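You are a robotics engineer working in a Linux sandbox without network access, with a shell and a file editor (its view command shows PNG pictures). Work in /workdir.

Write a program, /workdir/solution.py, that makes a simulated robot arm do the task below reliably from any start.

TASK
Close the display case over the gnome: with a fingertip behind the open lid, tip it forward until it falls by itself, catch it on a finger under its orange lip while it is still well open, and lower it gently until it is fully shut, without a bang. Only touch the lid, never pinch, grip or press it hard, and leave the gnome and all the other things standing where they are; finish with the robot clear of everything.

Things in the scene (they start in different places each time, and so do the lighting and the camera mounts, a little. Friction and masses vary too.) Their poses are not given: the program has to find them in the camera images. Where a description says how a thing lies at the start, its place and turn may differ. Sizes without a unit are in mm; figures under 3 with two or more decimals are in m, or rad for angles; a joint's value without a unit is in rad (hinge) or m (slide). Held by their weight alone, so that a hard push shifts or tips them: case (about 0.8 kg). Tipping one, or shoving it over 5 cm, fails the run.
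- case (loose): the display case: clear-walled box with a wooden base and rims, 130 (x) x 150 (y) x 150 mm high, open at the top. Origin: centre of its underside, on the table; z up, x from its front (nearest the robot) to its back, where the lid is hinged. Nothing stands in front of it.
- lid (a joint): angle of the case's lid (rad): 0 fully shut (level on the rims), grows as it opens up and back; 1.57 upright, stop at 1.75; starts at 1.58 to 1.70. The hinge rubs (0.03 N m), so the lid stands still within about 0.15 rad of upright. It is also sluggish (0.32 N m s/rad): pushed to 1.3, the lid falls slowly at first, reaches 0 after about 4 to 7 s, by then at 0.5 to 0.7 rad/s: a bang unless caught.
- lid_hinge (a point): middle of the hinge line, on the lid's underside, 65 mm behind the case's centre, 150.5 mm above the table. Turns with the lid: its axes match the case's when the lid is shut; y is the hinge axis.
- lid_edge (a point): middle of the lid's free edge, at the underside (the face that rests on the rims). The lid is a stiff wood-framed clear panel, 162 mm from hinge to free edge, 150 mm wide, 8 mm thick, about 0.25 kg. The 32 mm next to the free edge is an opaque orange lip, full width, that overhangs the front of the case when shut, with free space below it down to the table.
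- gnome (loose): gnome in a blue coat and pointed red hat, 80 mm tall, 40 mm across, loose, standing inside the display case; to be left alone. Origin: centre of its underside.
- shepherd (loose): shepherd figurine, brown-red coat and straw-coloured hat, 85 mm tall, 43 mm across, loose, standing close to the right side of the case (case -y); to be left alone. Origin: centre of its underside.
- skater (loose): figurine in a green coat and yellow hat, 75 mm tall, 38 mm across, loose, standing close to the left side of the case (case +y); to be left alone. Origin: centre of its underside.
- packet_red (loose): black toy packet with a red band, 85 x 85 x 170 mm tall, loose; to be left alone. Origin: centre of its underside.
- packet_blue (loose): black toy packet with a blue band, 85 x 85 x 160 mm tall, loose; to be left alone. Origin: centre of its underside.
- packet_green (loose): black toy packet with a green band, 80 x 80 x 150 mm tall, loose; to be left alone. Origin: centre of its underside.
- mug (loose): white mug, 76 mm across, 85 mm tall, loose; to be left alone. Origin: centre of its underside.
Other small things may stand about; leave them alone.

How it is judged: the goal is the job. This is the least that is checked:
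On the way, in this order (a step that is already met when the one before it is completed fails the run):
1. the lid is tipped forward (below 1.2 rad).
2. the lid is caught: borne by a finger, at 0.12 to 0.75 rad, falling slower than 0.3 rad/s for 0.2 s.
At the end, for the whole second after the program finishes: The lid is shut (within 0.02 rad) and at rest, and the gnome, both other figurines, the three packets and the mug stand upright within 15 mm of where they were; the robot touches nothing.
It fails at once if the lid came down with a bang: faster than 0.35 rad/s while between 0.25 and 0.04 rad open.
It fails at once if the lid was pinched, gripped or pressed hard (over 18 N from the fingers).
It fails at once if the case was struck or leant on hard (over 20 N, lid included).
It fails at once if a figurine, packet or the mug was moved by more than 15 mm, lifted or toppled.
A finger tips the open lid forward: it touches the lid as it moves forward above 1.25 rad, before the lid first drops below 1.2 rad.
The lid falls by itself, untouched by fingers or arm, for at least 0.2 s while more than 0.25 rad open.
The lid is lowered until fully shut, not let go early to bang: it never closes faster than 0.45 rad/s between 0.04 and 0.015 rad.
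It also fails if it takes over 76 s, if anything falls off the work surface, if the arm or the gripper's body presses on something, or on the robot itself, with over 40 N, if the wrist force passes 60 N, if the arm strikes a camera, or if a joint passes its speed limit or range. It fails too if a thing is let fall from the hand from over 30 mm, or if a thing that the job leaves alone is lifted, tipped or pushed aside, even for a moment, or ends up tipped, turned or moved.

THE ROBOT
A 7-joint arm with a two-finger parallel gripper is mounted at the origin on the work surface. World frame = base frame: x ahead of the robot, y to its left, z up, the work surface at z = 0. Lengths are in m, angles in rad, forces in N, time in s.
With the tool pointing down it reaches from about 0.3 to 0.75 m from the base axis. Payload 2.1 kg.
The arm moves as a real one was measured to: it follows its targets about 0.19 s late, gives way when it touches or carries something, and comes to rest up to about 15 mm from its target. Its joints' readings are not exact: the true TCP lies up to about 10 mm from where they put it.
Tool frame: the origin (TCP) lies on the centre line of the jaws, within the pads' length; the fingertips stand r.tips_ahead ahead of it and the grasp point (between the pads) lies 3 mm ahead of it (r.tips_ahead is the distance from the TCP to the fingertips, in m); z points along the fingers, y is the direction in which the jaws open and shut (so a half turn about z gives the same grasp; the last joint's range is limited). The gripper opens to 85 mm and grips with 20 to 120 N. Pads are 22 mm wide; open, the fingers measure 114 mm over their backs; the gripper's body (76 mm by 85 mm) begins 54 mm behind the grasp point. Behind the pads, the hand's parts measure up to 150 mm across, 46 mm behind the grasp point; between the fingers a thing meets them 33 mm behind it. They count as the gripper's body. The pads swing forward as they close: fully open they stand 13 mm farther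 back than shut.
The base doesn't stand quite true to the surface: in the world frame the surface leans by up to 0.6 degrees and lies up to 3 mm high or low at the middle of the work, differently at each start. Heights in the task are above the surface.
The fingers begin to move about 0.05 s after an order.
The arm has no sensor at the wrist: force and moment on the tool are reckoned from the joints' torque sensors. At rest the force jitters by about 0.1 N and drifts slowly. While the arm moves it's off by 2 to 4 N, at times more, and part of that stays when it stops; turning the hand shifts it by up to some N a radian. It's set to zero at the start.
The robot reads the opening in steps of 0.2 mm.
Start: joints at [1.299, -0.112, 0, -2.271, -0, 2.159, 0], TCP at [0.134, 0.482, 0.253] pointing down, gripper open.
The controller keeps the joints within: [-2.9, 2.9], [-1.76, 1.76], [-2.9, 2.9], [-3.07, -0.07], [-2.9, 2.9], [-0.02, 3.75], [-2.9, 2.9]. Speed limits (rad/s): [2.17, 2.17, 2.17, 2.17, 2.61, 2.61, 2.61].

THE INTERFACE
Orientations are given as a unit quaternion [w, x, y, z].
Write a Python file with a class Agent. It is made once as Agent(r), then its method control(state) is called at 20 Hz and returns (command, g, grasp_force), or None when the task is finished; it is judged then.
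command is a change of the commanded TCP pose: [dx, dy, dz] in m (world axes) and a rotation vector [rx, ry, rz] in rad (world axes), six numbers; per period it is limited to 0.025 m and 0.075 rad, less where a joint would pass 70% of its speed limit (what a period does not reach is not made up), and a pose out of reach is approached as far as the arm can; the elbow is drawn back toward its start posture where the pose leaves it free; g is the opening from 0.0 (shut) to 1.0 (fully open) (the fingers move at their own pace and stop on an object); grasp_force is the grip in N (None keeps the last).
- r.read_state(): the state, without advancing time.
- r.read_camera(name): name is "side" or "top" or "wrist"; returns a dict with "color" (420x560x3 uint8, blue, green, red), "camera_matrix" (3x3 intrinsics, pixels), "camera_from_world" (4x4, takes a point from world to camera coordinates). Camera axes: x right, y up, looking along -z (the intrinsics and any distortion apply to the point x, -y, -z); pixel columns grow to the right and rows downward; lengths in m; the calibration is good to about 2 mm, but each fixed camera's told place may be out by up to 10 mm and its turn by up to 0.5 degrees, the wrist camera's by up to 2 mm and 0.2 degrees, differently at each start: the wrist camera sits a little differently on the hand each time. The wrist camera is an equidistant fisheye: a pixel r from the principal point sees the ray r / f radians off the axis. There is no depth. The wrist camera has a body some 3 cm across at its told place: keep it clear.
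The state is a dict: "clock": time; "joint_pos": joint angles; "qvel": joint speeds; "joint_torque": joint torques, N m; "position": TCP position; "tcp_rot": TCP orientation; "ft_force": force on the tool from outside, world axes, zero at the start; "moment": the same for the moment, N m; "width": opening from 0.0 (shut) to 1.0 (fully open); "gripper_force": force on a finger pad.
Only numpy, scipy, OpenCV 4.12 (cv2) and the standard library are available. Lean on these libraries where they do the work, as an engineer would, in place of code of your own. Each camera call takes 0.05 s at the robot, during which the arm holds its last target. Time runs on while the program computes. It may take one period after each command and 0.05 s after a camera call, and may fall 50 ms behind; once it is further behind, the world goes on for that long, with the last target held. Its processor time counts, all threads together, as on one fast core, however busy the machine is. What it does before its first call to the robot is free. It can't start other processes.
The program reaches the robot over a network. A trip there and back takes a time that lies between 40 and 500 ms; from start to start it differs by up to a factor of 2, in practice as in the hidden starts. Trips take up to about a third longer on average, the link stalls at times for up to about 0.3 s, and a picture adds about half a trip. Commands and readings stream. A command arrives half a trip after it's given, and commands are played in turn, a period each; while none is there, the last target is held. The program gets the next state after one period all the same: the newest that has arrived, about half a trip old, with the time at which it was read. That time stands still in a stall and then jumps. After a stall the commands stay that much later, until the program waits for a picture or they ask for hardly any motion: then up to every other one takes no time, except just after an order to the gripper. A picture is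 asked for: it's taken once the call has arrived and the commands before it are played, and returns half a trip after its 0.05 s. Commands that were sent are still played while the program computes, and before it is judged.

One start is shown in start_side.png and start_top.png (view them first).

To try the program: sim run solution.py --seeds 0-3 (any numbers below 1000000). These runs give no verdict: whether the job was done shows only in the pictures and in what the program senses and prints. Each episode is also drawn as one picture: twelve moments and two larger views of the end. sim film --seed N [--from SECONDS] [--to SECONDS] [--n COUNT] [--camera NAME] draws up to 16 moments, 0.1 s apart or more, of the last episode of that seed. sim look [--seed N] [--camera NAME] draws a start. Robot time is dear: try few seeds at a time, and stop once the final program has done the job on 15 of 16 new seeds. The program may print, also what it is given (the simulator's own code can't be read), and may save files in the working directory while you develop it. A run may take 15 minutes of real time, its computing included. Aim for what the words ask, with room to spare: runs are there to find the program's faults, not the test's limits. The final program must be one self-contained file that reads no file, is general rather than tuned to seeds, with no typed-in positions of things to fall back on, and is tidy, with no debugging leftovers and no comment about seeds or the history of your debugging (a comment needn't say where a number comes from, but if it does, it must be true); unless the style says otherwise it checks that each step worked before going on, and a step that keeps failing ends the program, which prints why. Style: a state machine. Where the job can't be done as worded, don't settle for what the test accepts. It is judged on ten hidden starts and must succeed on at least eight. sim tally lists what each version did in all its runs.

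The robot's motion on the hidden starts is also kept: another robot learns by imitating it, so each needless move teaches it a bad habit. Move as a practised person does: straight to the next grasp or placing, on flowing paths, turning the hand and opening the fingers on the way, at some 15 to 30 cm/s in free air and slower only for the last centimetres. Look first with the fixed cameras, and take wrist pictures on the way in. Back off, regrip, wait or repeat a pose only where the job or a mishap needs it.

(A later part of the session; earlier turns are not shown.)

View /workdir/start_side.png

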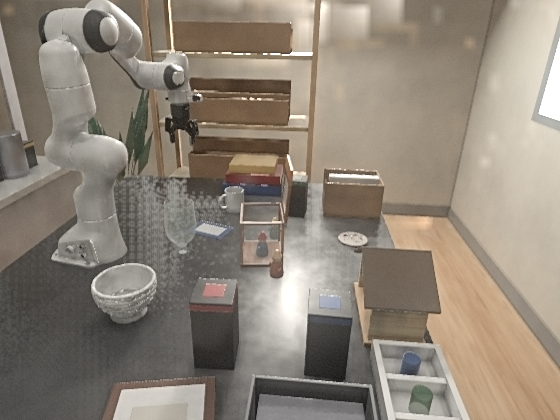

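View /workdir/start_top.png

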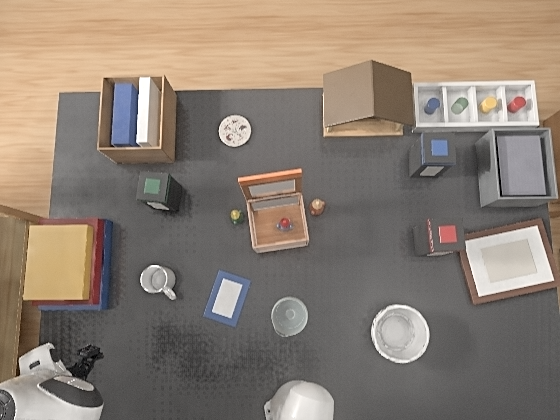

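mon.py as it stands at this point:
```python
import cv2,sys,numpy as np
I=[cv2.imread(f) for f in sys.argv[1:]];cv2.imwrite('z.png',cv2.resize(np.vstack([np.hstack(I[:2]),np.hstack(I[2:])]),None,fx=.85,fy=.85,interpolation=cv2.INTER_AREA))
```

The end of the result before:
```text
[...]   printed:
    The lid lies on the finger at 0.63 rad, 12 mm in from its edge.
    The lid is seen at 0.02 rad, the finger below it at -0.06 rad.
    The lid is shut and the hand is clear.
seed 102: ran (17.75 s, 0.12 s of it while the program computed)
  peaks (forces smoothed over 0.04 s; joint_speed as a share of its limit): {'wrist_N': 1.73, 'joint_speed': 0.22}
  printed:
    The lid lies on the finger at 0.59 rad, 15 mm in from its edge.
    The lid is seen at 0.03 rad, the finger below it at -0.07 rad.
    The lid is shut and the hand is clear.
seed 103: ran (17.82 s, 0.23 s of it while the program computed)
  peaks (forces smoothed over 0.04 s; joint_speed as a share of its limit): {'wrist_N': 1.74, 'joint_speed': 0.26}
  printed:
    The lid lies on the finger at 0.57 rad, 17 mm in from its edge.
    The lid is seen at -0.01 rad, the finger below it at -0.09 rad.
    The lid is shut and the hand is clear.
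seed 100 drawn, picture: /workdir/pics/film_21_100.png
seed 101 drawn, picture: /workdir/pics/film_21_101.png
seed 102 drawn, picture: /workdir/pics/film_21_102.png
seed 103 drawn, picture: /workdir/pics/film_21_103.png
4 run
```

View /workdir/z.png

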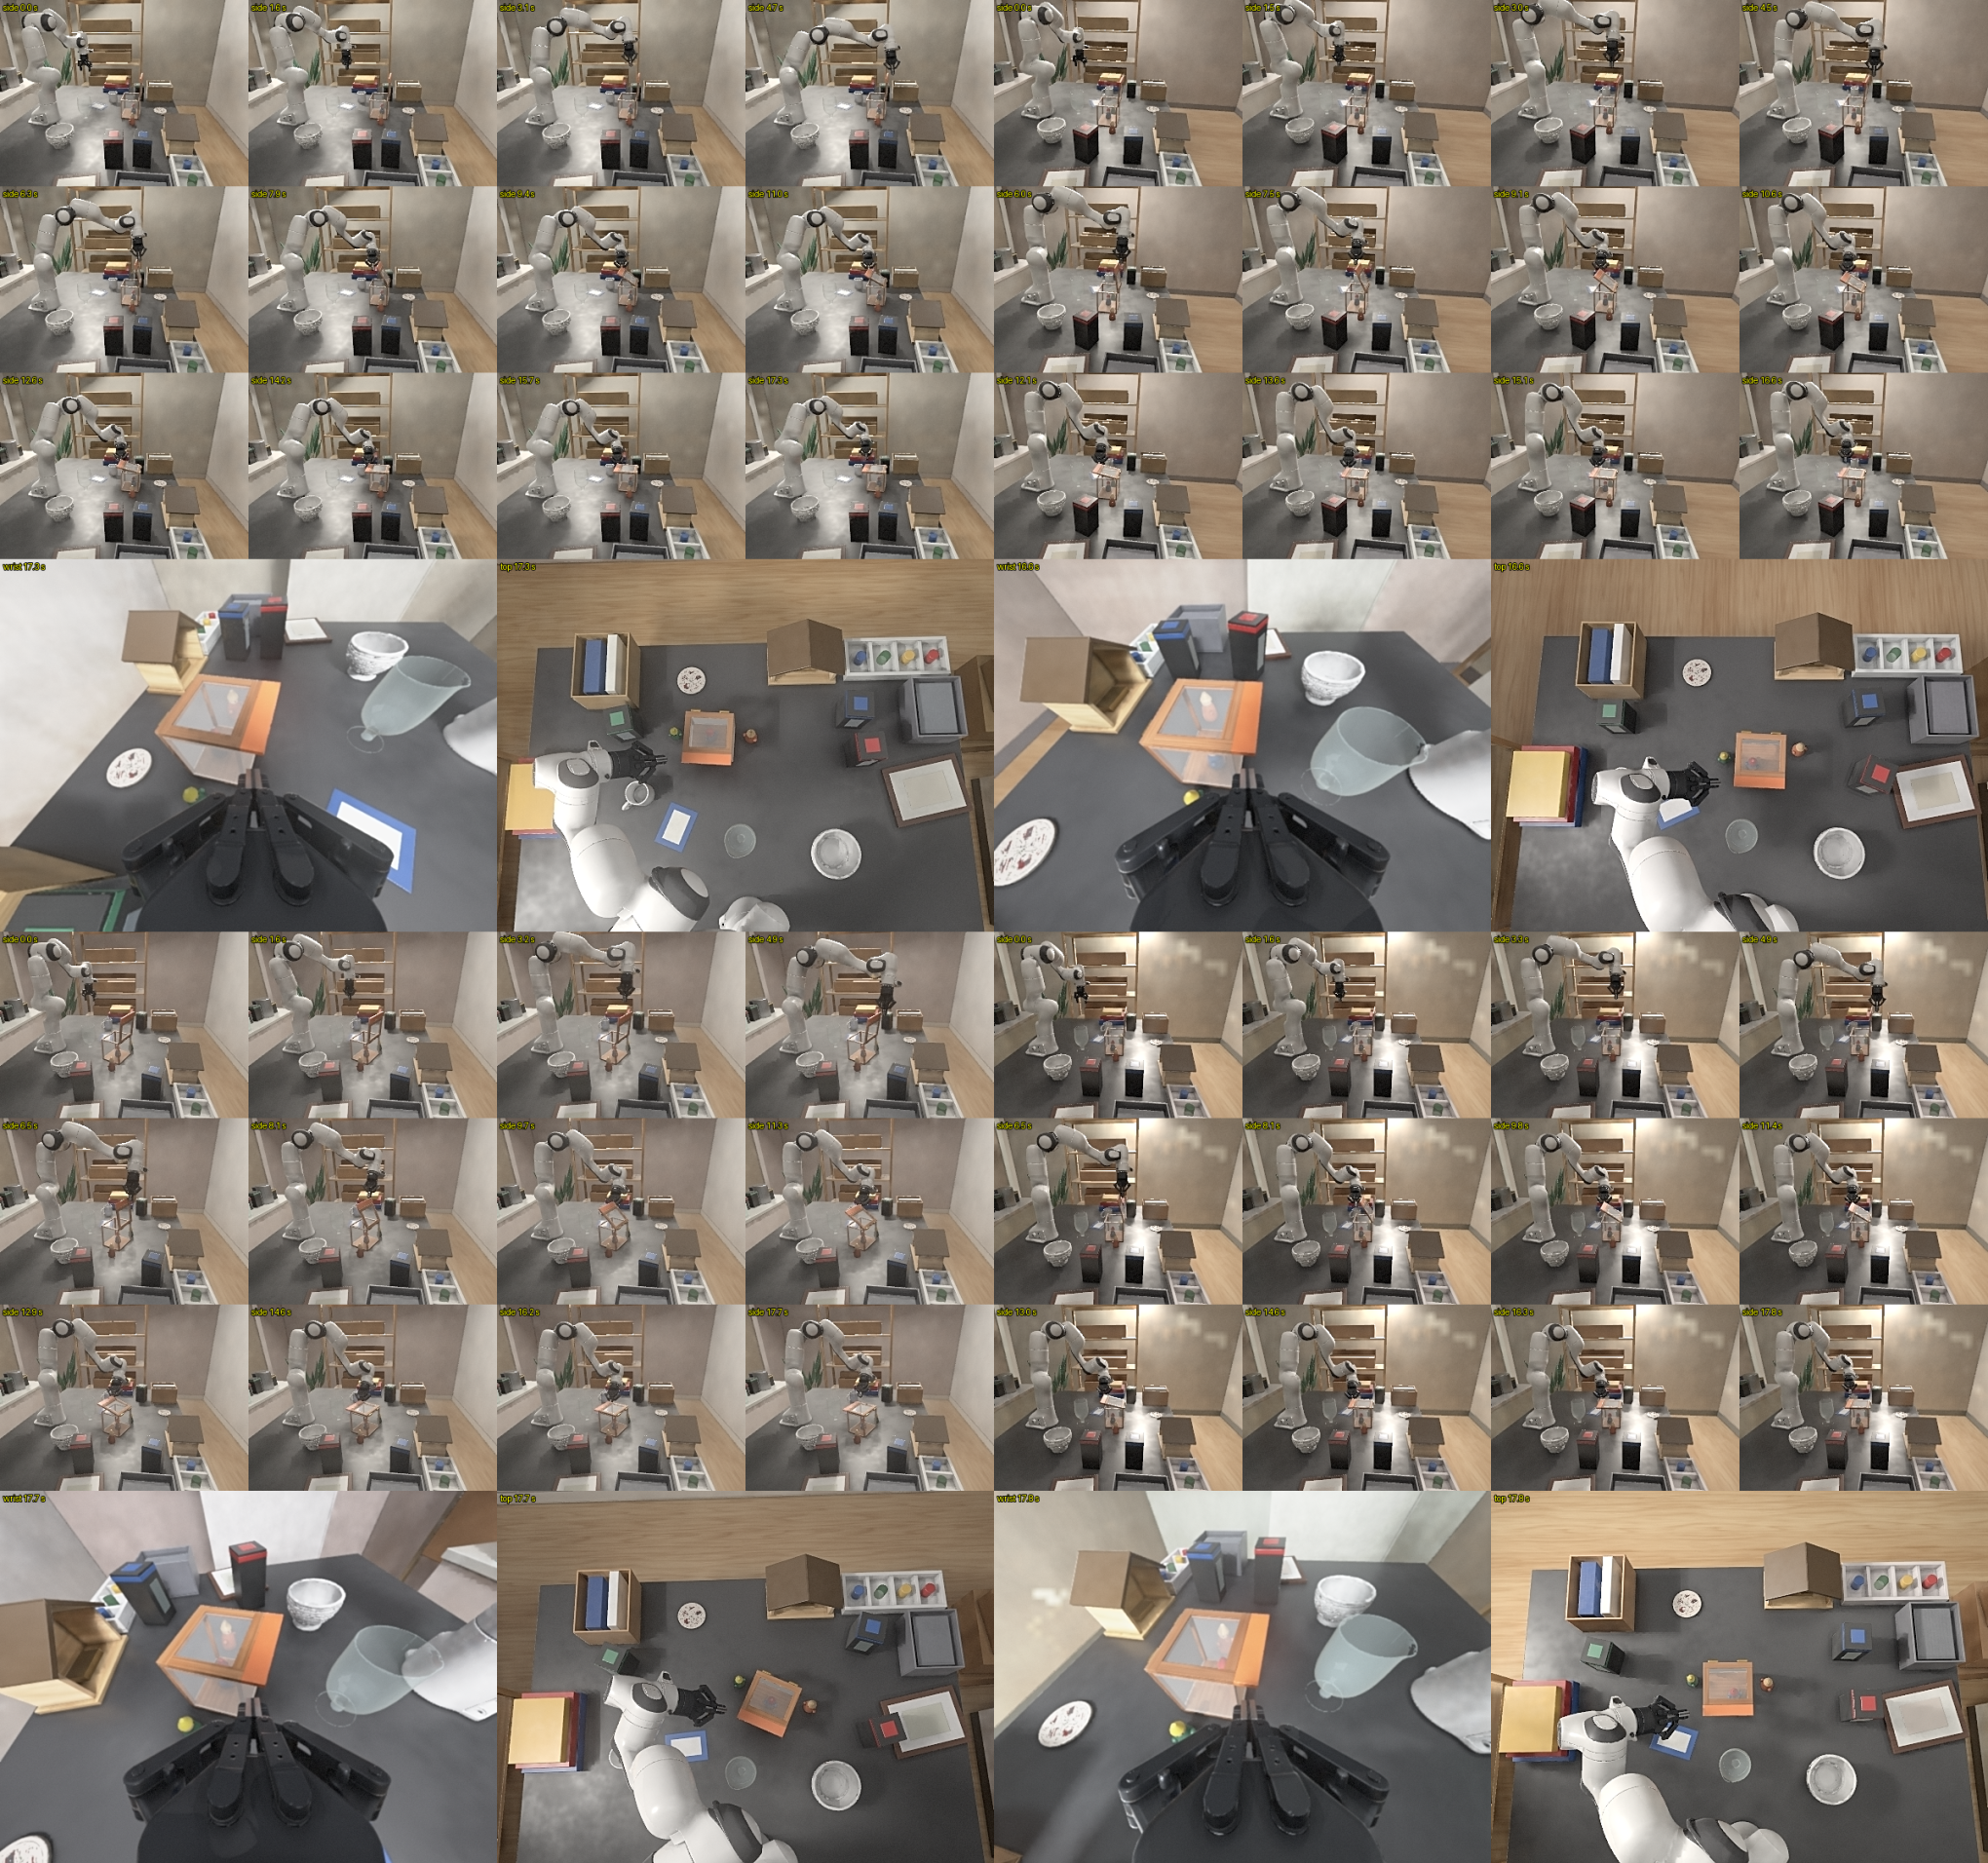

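```bash
cd /workdir; cmp solution.py frozen.py; a=$(sim film --seed 100 --from 4.8 --to 7.0 --n 12 --camera wrist | grep -o '/workdir.*png'); b=$(sim film --seed 100 --from 14.2 --to 17.2 --n 12 --camera wrist | grep -o '/workdir.*png'); python3 -c "
import cv2,numpy as np
a,b=cv2.imread('$a'),cv2.imread('$b')
e=np.hstack([cv2.resize(cv2.imread('pics/film_21_%d.png'%s)[800:970,170:370],None,fx=3,fy=3,interpolation=cv2.INTER_CUBIC) for s in(100,102)])
cv2.imwrite('z.png',np.vstack([a,b,e]))"
```

View /workdir/z.png

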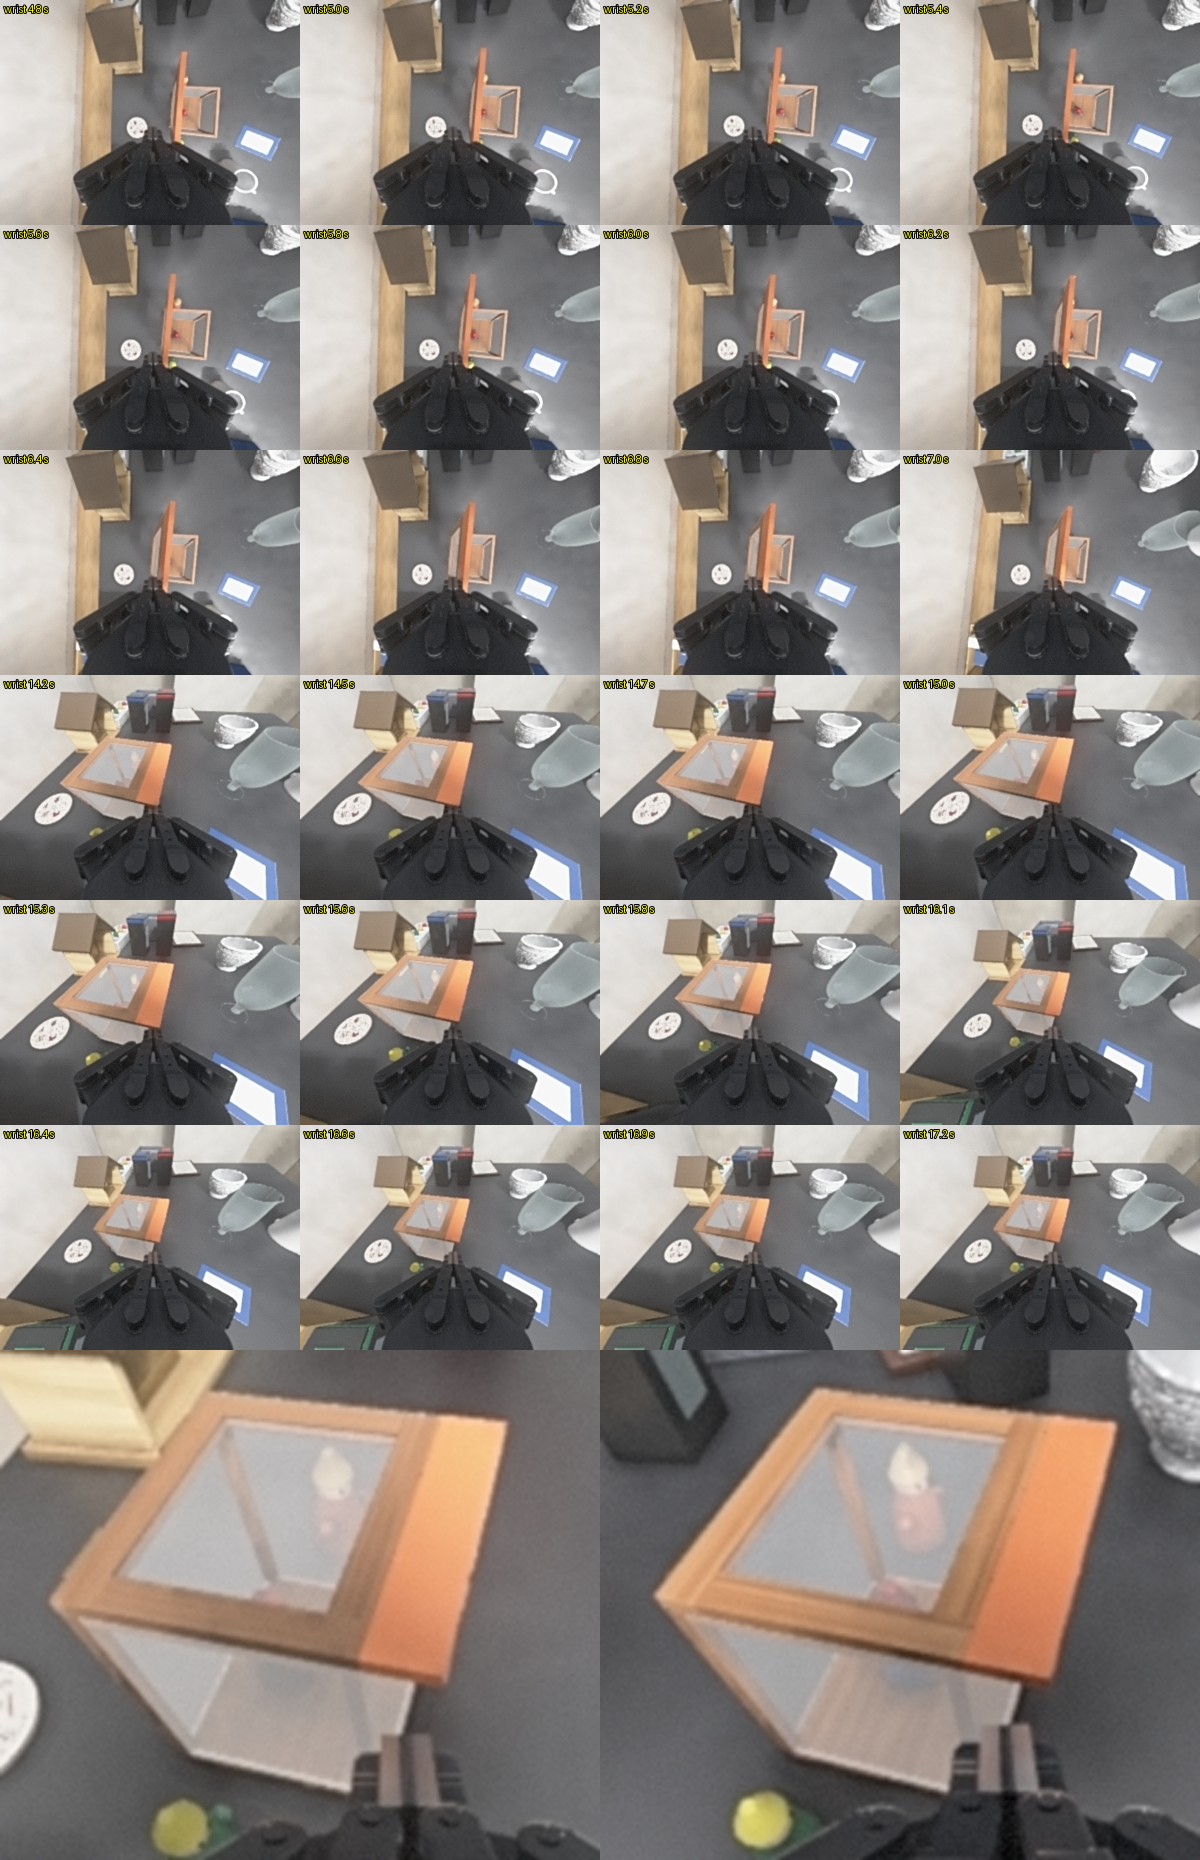

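```bash
cd /workdir; sim run solution.py --seeds 104-107 | tee o2.txt; sed -i 's/\.85/.75/g' mon.py; python3 mon.py $(grep -o '/workdir/pics.*png' o2.txt)
```

View /workdir/z.png

```text
seed 104: ran (17.18 s, 0.18 s of it while the program computed)
  peaks (forces smoothed over 0.04 s; joint_speed as a share of its limit): {'wrist_N': 1.68, 'joint_speed': 0.23}
  printed:
    The lid lies on the finger at 0.64 rad, 12 mm in from its edge.
    The lid is seen at 0.03 rad, the finger below it at -0.07 rad.
    The lid is shut and the hand is clear.
seed 105: ran (16.46 s, 0.2 s of it while the program computed)
  peaks (forces smoothed over 0.04 s; joint_speed as a share of its limit): {'wrist_N': 1.67, 'joint_speed': 0.26}
  printed:
    The lid lies on the finger at 0.62 rad, 19 mm in from its edge.
    The lid is seen at 0.03 rad, the finger below it at -0.06 rad.
    The lid is shut and the hand is clear.
seed 106: ran (18.92 s, 0.38 s of it while the program computed)
  peaks (forces smoothed over 0.04 s; joint_speed as a share of its limit): {'wrist_N': 1.86, 'joint_speed': 0.28}
  printed:
    The lid lies on the finger at 0.63 rad, 17 mm in from its edge.
    The lid is seen at -0.02 rad, the finger below it at -0.11 rad.
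    The lid is shut and the hand is clear.
seed 107: ran (17.52 s, 0.17 s of it while the program computed)
  peaks (forces smoothed over 0.04 s; joint_speed as a share of its limit): {'wrist_N': 1.79, 'joint_speed': 0.27}
  printed:
    The lid lies on the finger at 0.62 rad, 11 mm in from its edge.
    The lid is seen at 0.03 rad, the finger below it at -0.07 rad.
    The lid is shut and the hand is clear.
seed 104 drawn, picture: /workdir/pics/film_25_104.png
seed 105 drawn, picture: /workdir/pics/film_25_105.png
seed 106 drawn, picture: /workdir/pics/film_25_106.png
seed 107 drawn, picture: /workdir/pics/film_25_107.png
4 run
```

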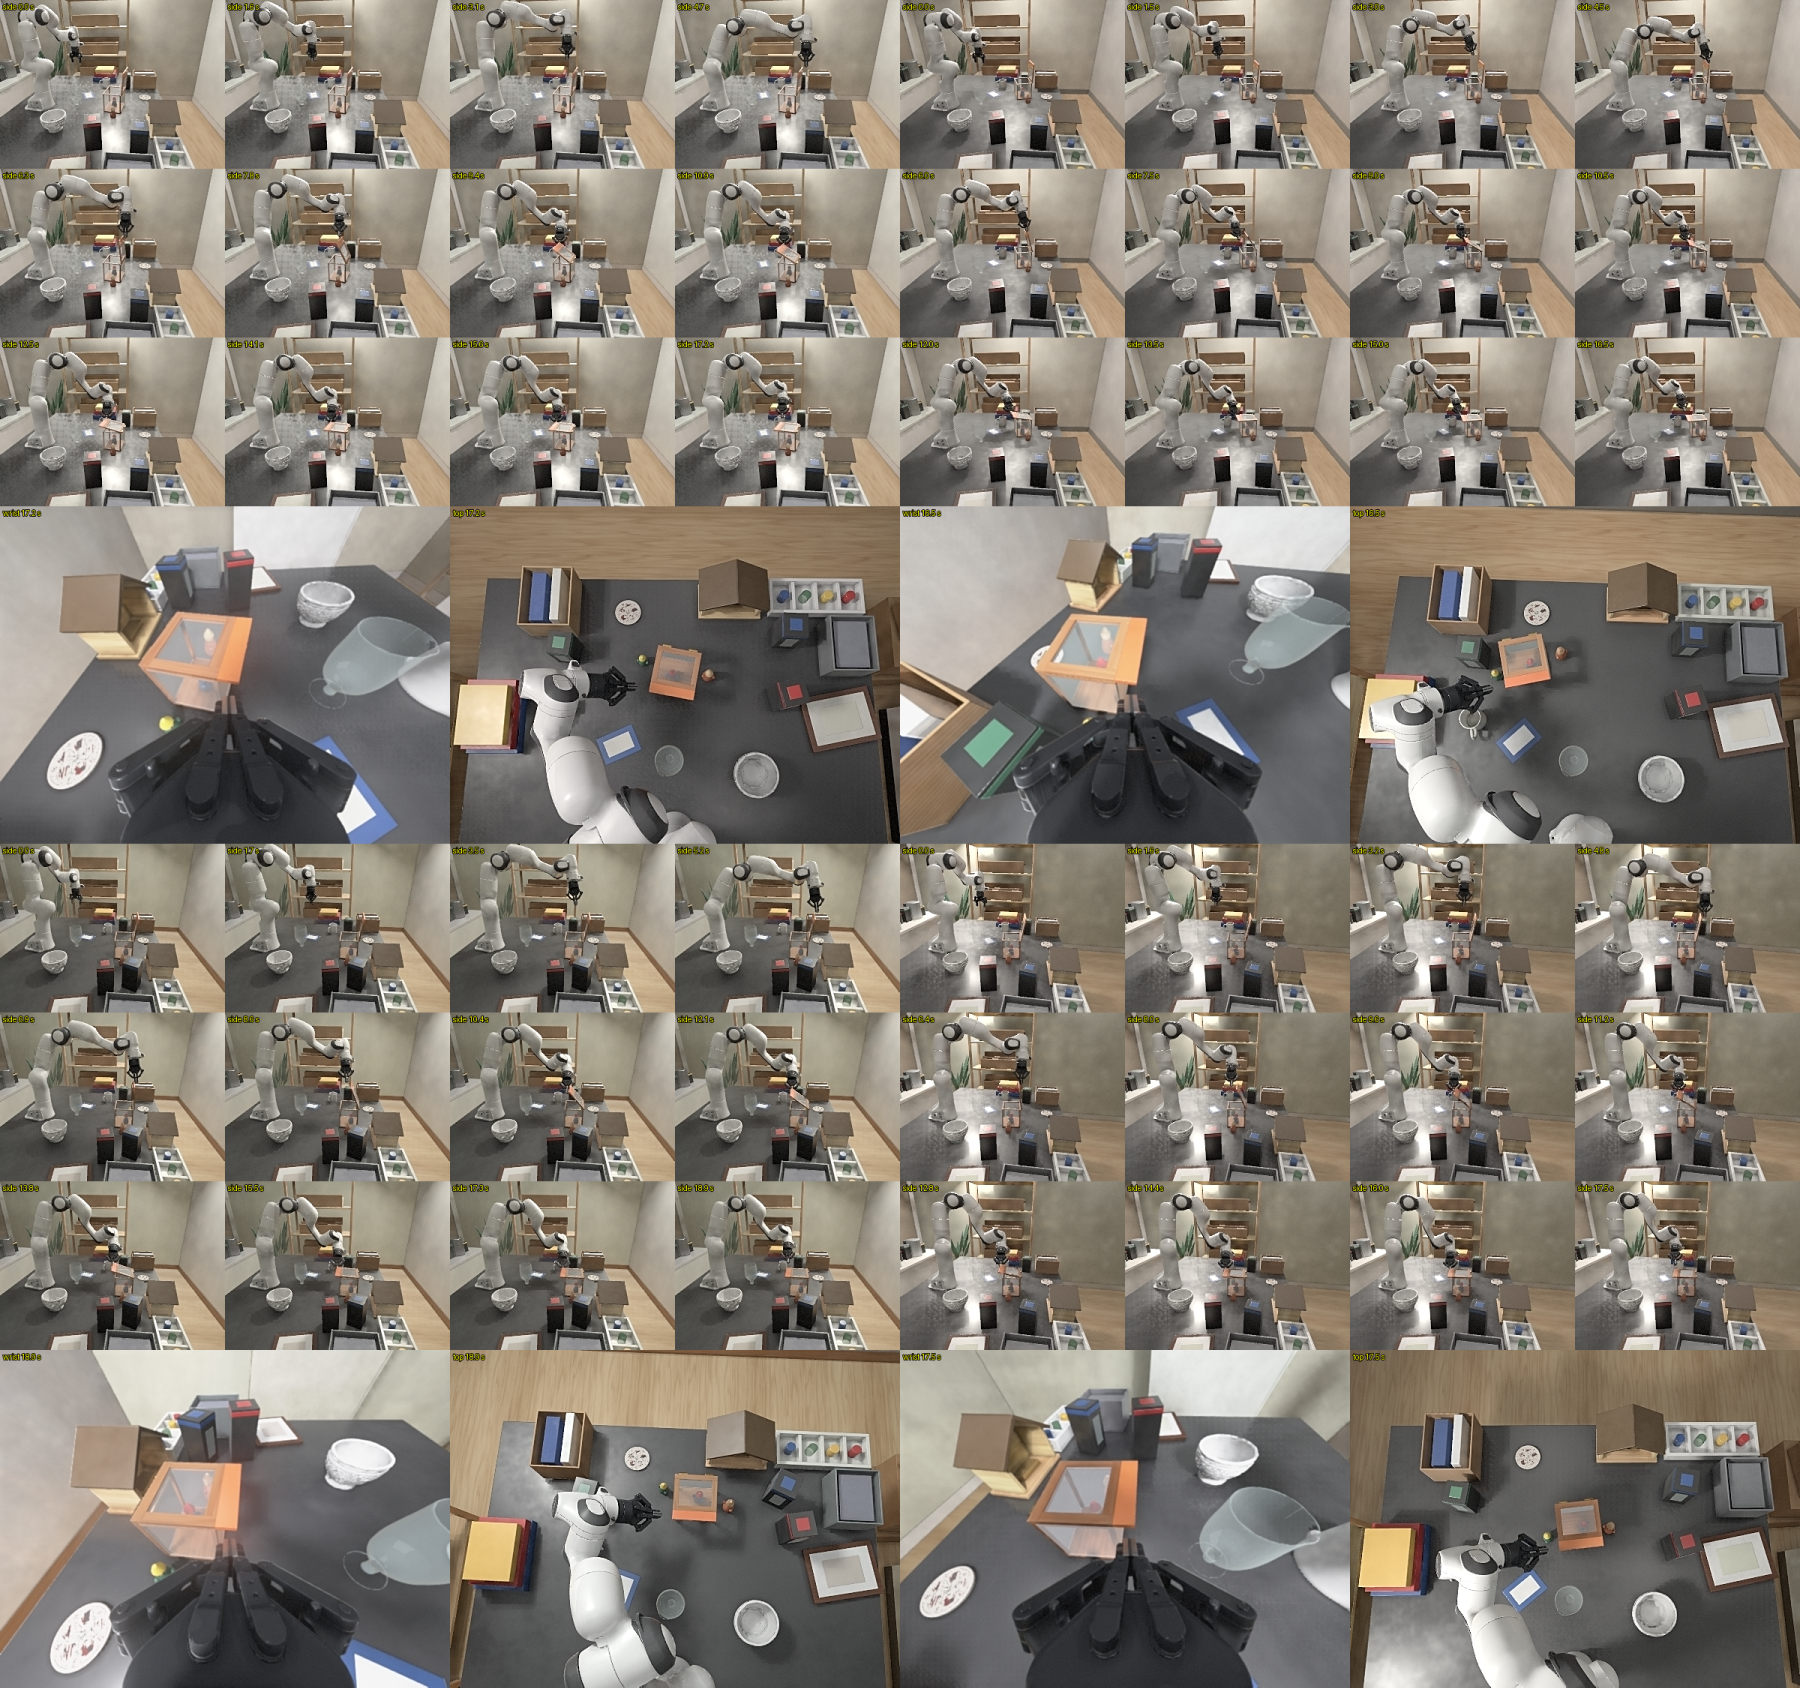

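```bash
cd /workdir; cmp solution.py frozen.py; (sim run solution.py --seeds 108-111; sim run solution.py --seeds 112-115) | tee o3.txt; python3 - $(grep -o '/workdir/pics.*png' o3.txt) <<'E'
import cv2,sys,numpy as np
I=[cv2.imread(f)[675:] for f in sys.argv[1:]]
cv2.imwrite('z.png',cv2.resize(np.vstack([np.hstack(I[i:i+2]) for i in range(0,8,2)]),None,fx=.65,fy=.65,interpolation=cv2.INTER_AREA))
E
```

View /workdir/z.png

```text
seed 108: ran (17.22 s, 0.38 s of it while the program computed)
  peaks (forces smoothed over 0.04 s; joint_speed as a share of its limit): {'wrist_N': 1.74, 'joint_speed': 0.26}
  printed:
    The lid lies on the finger at 0.62 rad, 17 mm in from its edge.
    The lid is seen at 0.01 rad, the finger below it at -0.07 rad.
    The lid is shut and the hand is clear.
seed 109: ran (15.75 s, 0.31 s of it while the program computed)
  peaks (forces smoothed over 0.04 s; joint_speed as a share of its limit): {'wrist_N': 1.73, 'joint_speed': 0.25}
  printed:
    The lid lies on the finger at 0.63 rad, 14 mm in from its edge.
    The lid is seen at 0.02 rad, the finger below it at -0.06 rad.
    The lid is shut and the hand is clear.
seed 110: ran (17.67 s, 0.17 s of it while the program computed)
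  peaks (forces smoothed over 0.04 s; joint_speed as a share of its limit): {'wrist_N': 1.82, 'joint_speed': 0.3}
  printed:
    The lid lies on the finger at 0.63 rad, 12 mm in from its edge.
    The lid is seen at 0.00 rad, the finger below it at -0.08 rad.
    The lid is shut and the hand is clear.
seed 111: ran (16.57 s, 0.48 s of it while the program computed)
  peaks (forces smoothed over 0.04 s; joint_speed as a share of its limit): {'wrist_N': 1.82, 'joint_speed': 0.27}
  printed:
    The lid lies on the finger at 0.59 rad, 12 mm in from its edge.
    The lid is seen at 0.02 rad, the finger below it at -0.08 rad.
    The lid is shut and the hand is clear.
seed 108 drawn, picture: /workdir/pics/film_29_108.png
seed 109 drawn, picture: /workdir/pics/film_29_109.png
seed 110 drawn, picture: /workdir/pics/film_29_110.png
seed 111 drawn, picture: /workdir/pics/film_29_111.png
4 run
seed 112: ran (16.85 s)
  peaks (forces smoothed over 0.04 s; joint_speed as a share of its limit): {'wrist_N': 1.96, 'joint_speed': 0.28}
  printed:
    The lid lies on the finger at 0.60 rad, 21 mm in from its edge.
    The lid is seen at -0.03 rad, the finger below it at -0.10 rad.
    The lid is shut and the hand is clear.
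seed 113: ran (17.44 s, 0.32 s of it while the program computed)
  peaks (forces smoothed over 0.04 s; joint_speed as a share of its limit): {'wrist_N': 1.74, 'joint_speed': 0.28}
  printed:
    The lid lies on the finger at 0.61 rad, 10 mm in from its edge.
    The lid is seen at 0.03 rad, the finger below it at -0.07 rad.
    The lid is shut and the hand is clear.
seed 114: ran (17.82 s, 0.29 s of it while the program computed)
  peaks (forces smoothed over 0.04 s; joint_speed as a share of its limit): {'wrist_N': 1.84, 'joint_speed': 0.26}
  printed:
    The lid lies on the finger at 0.62 rad, 10 mm in from its edge.
    The lid is seen at 0.01 rad, the finger below it at -0.08 rad.
    The lid is shut and the hand is clear.
seed 115: ran (16.87 s, 0.08 s of it while the program computed)
  peaks (forces smoothed over 0.04 s; joint_speed as a share of its limit): {'wrist_N': 1.78, 'joint_speed': 0.29}
  printed:
    The lid lies on the finger at 0.64 rad, 11 mm in from its edge.
    The lid is seen at 0.02 rad, the finger below it at -0.07 rad.
    The lid is shut and the hand is clear.
seed 112 drawn, picture: /workdir/pics/film_33_112.png
seed 113 drawn, picture: /workdir/pics/film_33_113.png
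seed 114 drawn, picture: /workdir/pics/film_33_114.png
seed 115 drawn, picture: /workdir/pics/film_33_115.png
4 run
```

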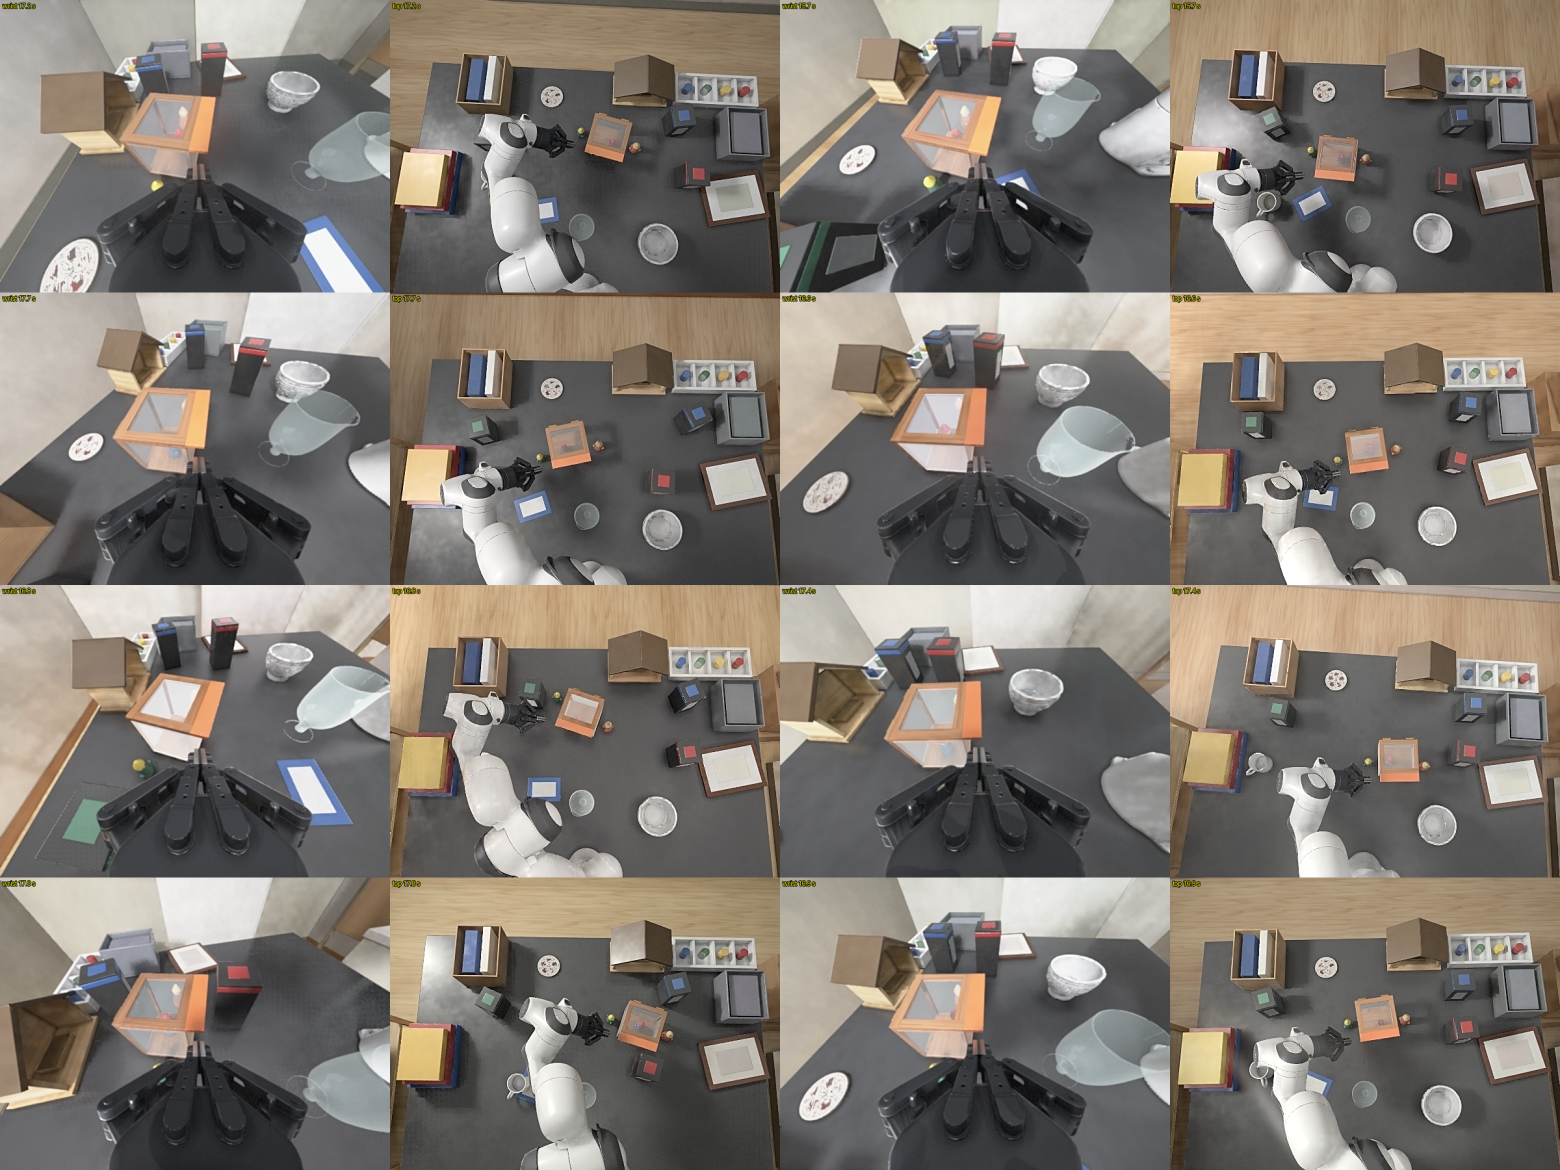

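```bash
cd /workdir; a=$(sim film --seed 112 --from 13.4 --to 15.8 --n 8 --camera wrist | grep -o '/workdir.*png'); b=$(sim look --seed 112 --camera top | grep -o '/workdir.*png'); c=$(sim film --seed 112 --from 0 --to 16.8 --n 2 --camera top | grep -o '/workdir.*png'); python3 -c "
import cv2,numpy as np
a,c=cv2.imread('$a'),cv2.imread('$c');print(a.shape,c.shape)
h=c.shape[0];w=h*4//3
k=[cv2.resize(c[int(.25*h):int(.58*h),i*w+int(.28*w):i*w+int(.61*w)],(400,300),interpolation=cv2.INTER_CUBIC) for i in(0,1)]
cv2.imwrite('z.png',np.vstack([cv2.resize(a,(1200,a.shape[0]*1200//a.shape[1])),np.hstack(k+[cv2.absdiff(*k)*2])]))"; sim tally; cmp solution.py frozen.py; grep -nE "seed|pickle|open\(" solution.py
```

View /workdir/z.png

```text
(900, 1200, 3) (450, 1200, 3)
version 1, cap.py: 8 runs, on seeds 0-7; peak wrist force 0 N, highest fall 0 mm, largest shift of a thing to be left alone 0 mm
version 2, probe.py: 2 runs, on seeds 0-1; peak wrist force 1 N, highest fall 0 mm, largest shift of a thing to be left alone 0 mm
version 3, dbg.py: 2 runs, on seeds 0-1; peak wrist force 2 N, highest fall 0 mm, largest shift of a thing to be left alone 0 mm
version 4, dbg.py: 5 runs, on seeds 3-7; peak wrist force 3 N, highest fall 0 mm, largest shift of a thing to be left alone 1 mm
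version 5, solution.py as it stands: 16 runs, on seeds 100-115; peak wrist force 2 N, highest fall 0 mm, largest shift of a thing to be left alone 1 mm
```

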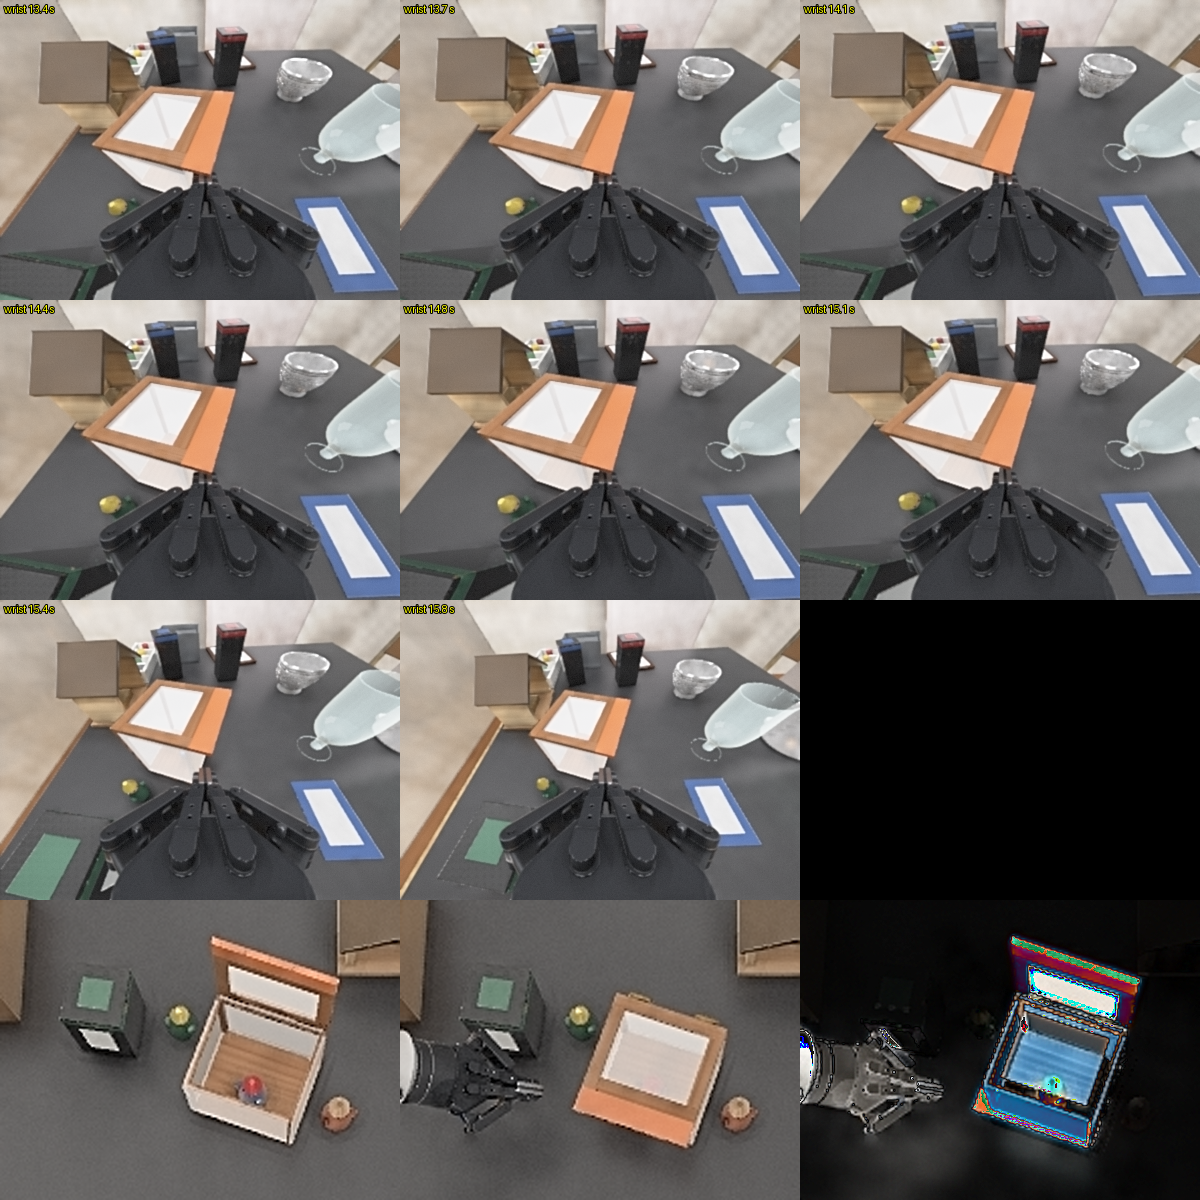

